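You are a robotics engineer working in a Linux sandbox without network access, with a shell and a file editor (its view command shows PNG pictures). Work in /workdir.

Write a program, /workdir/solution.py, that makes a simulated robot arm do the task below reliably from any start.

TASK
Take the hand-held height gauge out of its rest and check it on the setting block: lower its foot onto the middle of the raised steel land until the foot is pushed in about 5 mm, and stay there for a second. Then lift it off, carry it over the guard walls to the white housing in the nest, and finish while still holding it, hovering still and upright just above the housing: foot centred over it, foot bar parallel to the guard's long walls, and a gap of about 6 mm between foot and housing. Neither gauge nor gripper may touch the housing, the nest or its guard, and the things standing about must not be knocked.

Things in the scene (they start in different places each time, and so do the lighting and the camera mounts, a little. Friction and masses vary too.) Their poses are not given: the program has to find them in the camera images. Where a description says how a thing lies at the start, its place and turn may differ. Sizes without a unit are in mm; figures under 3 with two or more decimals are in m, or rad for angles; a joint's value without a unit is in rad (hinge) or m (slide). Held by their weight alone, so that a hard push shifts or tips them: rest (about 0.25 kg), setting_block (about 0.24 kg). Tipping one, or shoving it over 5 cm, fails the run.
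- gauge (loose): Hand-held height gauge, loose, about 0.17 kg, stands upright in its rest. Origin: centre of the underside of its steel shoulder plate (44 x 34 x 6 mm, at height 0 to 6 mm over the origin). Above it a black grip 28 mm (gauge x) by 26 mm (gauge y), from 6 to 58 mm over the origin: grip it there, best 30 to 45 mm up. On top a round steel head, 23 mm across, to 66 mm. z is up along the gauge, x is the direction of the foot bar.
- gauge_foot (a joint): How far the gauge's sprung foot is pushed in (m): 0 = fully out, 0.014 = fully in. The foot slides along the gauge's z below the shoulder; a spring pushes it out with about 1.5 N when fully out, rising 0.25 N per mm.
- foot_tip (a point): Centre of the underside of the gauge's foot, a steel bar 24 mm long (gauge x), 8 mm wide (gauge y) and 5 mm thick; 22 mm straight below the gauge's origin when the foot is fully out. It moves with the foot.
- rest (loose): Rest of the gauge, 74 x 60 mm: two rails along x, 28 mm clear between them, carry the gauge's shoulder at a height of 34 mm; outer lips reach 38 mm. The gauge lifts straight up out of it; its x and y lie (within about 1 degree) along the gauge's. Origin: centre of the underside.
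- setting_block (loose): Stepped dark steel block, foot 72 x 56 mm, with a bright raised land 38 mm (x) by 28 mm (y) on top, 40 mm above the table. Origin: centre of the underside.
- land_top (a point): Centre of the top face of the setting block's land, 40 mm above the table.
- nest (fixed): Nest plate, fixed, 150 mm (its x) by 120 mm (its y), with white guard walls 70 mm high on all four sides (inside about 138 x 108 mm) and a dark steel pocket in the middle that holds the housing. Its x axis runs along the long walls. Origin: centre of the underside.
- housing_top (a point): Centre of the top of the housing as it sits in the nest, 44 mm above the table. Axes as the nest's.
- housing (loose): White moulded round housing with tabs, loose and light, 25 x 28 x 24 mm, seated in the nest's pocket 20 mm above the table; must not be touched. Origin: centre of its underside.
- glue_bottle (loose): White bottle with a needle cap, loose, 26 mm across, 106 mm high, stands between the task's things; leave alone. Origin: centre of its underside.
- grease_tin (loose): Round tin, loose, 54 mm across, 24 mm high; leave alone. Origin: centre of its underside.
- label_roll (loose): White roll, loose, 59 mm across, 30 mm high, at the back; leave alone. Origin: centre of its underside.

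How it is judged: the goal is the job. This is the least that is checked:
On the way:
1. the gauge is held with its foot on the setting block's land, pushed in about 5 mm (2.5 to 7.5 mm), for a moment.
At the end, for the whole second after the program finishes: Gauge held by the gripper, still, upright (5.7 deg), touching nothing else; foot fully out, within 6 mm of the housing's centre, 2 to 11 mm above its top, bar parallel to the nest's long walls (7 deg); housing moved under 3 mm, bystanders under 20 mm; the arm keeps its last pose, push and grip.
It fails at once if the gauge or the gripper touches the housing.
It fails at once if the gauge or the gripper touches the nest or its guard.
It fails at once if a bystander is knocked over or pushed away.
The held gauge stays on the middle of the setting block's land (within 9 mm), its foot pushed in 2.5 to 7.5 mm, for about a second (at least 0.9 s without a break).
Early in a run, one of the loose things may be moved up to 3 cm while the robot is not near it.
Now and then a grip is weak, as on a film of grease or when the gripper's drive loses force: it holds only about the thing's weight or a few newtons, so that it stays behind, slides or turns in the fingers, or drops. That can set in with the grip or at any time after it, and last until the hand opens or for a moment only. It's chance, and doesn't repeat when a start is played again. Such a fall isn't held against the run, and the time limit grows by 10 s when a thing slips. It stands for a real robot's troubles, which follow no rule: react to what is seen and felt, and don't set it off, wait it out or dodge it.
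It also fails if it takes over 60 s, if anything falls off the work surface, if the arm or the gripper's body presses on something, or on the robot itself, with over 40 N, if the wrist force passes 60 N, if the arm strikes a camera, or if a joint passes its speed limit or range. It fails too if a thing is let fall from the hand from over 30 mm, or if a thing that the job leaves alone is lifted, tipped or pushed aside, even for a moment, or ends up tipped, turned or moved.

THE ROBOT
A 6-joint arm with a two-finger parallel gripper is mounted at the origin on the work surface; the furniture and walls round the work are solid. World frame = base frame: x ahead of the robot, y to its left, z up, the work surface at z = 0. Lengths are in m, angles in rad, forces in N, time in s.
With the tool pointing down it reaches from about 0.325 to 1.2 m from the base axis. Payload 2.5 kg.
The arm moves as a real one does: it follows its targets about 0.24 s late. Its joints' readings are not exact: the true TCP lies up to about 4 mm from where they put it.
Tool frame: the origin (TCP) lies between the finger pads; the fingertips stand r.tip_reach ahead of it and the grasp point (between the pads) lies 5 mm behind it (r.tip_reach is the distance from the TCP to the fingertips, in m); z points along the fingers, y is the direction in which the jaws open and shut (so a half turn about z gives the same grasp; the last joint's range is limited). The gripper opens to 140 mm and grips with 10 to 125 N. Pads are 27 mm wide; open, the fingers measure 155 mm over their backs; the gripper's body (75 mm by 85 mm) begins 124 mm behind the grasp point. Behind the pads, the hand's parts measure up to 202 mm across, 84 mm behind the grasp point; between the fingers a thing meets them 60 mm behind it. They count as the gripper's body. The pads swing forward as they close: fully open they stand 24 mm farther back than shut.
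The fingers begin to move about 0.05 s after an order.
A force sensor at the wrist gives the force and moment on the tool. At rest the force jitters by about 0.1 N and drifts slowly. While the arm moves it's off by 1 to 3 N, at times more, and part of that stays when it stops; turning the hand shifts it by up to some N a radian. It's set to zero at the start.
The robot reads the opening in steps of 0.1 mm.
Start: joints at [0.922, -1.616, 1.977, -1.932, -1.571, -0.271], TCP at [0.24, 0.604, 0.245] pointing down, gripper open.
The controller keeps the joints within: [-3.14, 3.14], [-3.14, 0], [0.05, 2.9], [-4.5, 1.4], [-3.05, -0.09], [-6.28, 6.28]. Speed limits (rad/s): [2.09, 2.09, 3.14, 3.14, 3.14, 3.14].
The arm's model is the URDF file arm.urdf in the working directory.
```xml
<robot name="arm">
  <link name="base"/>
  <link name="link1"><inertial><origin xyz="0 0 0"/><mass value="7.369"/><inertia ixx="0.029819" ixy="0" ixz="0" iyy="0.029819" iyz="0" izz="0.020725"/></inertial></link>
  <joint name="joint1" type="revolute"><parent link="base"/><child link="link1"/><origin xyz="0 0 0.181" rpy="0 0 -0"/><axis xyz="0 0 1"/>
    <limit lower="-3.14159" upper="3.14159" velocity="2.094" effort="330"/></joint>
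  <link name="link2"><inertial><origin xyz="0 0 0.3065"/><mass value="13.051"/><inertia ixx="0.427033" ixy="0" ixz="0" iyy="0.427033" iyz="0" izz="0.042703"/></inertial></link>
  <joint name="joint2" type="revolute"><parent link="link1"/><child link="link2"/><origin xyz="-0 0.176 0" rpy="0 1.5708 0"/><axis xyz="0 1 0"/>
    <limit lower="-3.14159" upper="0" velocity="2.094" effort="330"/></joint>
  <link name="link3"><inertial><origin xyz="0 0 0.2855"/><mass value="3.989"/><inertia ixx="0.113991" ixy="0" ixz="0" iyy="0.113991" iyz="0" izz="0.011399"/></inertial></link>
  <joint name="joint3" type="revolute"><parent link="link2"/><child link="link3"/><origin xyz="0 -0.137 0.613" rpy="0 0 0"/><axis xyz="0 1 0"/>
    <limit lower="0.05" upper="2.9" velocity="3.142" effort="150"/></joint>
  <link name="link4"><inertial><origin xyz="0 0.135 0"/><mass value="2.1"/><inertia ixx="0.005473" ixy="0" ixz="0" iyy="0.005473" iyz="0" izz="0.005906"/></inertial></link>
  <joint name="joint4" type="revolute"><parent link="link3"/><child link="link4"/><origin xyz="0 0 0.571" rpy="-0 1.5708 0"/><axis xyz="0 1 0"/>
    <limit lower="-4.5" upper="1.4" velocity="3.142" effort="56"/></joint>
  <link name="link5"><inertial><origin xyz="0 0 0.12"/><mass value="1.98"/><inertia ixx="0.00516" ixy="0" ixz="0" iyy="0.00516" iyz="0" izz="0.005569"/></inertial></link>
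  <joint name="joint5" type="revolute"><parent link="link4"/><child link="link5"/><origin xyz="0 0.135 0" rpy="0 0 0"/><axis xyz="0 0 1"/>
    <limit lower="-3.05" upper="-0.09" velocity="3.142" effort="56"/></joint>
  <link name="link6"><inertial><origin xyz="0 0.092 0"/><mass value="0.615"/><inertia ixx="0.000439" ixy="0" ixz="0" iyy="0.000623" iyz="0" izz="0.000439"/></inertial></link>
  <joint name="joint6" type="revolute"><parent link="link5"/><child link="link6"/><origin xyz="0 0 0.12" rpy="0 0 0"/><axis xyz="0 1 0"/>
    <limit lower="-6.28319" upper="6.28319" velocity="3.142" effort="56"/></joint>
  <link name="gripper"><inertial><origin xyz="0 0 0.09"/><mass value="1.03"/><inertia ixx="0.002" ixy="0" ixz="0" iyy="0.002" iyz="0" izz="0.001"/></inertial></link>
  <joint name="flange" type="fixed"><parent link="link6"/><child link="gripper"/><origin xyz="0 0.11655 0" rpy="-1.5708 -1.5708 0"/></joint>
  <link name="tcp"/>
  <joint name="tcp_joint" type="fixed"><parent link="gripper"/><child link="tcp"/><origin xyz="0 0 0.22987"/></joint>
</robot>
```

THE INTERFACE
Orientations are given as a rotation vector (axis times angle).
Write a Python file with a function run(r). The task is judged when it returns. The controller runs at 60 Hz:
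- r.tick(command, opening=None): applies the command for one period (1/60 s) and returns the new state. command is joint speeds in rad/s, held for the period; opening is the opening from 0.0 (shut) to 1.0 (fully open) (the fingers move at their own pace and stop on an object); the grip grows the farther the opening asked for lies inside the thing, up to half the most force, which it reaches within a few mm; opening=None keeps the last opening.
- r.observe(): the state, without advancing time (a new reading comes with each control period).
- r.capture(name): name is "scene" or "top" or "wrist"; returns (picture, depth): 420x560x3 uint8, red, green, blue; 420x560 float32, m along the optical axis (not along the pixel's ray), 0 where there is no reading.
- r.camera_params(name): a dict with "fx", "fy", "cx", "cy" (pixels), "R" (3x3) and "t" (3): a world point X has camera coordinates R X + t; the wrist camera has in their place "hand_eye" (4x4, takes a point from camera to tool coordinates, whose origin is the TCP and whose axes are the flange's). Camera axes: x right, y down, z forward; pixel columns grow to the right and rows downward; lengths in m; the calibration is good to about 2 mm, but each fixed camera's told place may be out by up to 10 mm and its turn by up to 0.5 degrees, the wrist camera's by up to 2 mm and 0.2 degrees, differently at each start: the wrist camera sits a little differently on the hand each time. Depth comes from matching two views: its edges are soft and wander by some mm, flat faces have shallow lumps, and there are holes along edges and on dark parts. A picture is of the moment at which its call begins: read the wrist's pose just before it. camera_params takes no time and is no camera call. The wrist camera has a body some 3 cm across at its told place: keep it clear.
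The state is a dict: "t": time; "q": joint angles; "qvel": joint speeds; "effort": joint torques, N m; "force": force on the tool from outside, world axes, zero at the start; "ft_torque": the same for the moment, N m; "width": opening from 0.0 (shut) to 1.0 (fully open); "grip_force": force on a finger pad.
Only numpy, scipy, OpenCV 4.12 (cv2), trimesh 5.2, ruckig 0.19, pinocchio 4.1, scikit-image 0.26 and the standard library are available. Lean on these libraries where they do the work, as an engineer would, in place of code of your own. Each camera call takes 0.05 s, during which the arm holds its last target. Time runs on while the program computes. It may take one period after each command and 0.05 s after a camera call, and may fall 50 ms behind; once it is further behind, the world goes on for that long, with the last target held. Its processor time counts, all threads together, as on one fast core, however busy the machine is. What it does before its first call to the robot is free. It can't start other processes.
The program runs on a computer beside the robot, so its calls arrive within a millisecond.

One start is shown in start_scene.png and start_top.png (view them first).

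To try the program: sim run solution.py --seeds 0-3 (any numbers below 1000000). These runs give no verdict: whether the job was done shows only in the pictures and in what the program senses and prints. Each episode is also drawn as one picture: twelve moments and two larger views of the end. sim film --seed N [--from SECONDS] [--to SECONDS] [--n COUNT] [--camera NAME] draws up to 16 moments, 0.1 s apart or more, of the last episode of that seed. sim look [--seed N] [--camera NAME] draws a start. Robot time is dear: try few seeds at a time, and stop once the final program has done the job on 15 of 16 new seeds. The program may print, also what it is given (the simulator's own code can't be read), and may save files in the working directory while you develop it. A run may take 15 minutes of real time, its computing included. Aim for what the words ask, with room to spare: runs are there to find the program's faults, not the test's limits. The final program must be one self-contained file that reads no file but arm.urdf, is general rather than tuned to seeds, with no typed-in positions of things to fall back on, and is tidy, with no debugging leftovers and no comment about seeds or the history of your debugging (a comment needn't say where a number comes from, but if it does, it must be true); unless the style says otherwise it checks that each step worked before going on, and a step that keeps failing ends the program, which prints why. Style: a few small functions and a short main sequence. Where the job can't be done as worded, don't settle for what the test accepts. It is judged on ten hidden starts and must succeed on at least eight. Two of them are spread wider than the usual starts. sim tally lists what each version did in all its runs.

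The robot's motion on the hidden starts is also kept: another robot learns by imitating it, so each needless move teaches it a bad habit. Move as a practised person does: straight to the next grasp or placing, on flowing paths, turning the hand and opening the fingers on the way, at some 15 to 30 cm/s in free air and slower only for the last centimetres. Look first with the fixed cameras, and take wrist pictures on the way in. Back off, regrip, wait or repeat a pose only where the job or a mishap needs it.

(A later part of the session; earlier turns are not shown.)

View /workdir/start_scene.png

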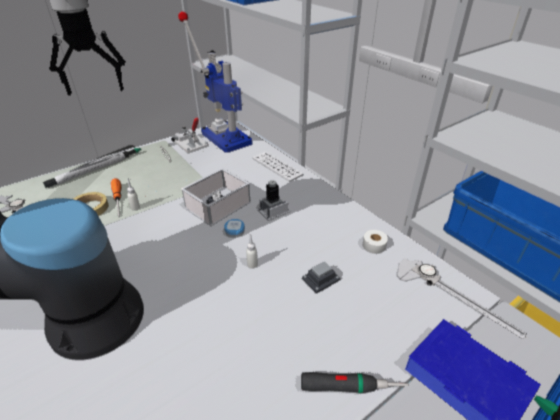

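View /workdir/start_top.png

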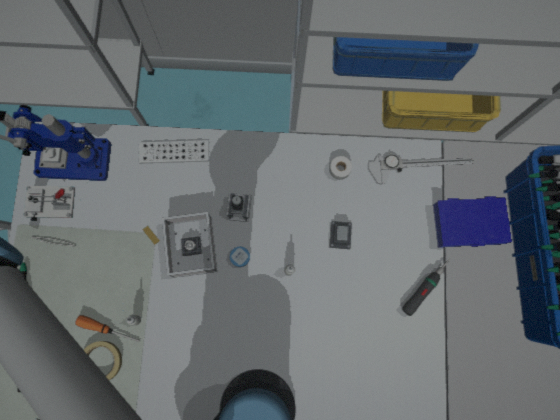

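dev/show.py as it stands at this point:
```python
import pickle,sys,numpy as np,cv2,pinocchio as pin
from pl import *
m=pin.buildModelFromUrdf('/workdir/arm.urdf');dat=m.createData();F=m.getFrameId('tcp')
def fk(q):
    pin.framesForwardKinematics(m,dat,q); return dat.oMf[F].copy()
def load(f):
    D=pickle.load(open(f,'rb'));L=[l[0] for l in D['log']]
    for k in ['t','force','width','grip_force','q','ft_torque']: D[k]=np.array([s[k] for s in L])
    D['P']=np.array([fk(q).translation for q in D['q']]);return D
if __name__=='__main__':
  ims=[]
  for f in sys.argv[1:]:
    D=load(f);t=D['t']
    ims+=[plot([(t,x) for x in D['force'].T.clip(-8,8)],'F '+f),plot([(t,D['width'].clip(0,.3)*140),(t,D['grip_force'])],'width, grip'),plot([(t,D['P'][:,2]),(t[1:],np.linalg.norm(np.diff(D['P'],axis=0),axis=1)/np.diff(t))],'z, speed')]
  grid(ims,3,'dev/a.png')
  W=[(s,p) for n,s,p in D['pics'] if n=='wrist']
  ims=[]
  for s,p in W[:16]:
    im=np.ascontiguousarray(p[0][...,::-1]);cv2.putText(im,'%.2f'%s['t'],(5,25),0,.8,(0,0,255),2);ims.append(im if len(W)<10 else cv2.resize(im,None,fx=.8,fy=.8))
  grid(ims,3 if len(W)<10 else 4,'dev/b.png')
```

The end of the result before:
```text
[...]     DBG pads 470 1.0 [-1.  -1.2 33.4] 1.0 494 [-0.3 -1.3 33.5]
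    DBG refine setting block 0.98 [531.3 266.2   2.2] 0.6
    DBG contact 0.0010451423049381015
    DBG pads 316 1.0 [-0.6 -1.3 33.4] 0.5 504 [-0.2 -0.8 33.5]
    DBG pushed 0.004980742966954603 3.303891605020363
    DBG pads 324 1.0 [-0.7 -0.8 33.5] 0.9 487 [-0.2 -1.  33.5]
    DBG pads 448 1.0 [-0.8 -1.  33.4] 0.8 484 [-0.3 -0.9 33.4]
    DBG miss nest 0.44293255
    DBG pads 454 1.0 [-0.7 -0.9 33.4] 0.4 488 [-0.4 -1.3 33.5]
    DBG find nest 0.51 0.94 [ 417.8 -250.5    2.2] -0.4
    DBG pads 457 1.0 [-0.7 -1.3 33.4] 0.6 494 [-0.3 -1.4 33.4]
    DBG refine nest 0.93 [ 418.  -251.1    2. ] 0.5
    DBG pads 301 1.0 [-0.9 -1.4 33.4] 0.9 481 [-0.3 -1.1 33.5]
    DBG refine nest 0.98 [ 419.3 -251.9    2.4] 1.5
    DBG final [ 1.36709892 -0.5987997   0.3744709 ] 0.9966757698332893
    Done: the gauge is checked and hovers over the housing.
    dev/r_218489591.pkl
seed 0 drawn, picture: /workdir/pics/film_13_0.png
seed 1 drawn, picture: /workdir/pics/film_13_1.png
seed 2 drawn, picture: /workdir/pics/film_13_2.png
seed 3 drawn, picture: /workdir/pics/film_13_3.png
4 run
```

```bash
cd /workdir; python3 dev/show.py dev/r_218489253.pkl dev/r_218493329.pkl dev/r_218489591.pkl dev/r_218495589.pkl
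```

View /workdir/dev/a.png

View /workdir/dev/b.png

View /workdir/pics/film_13_0.png

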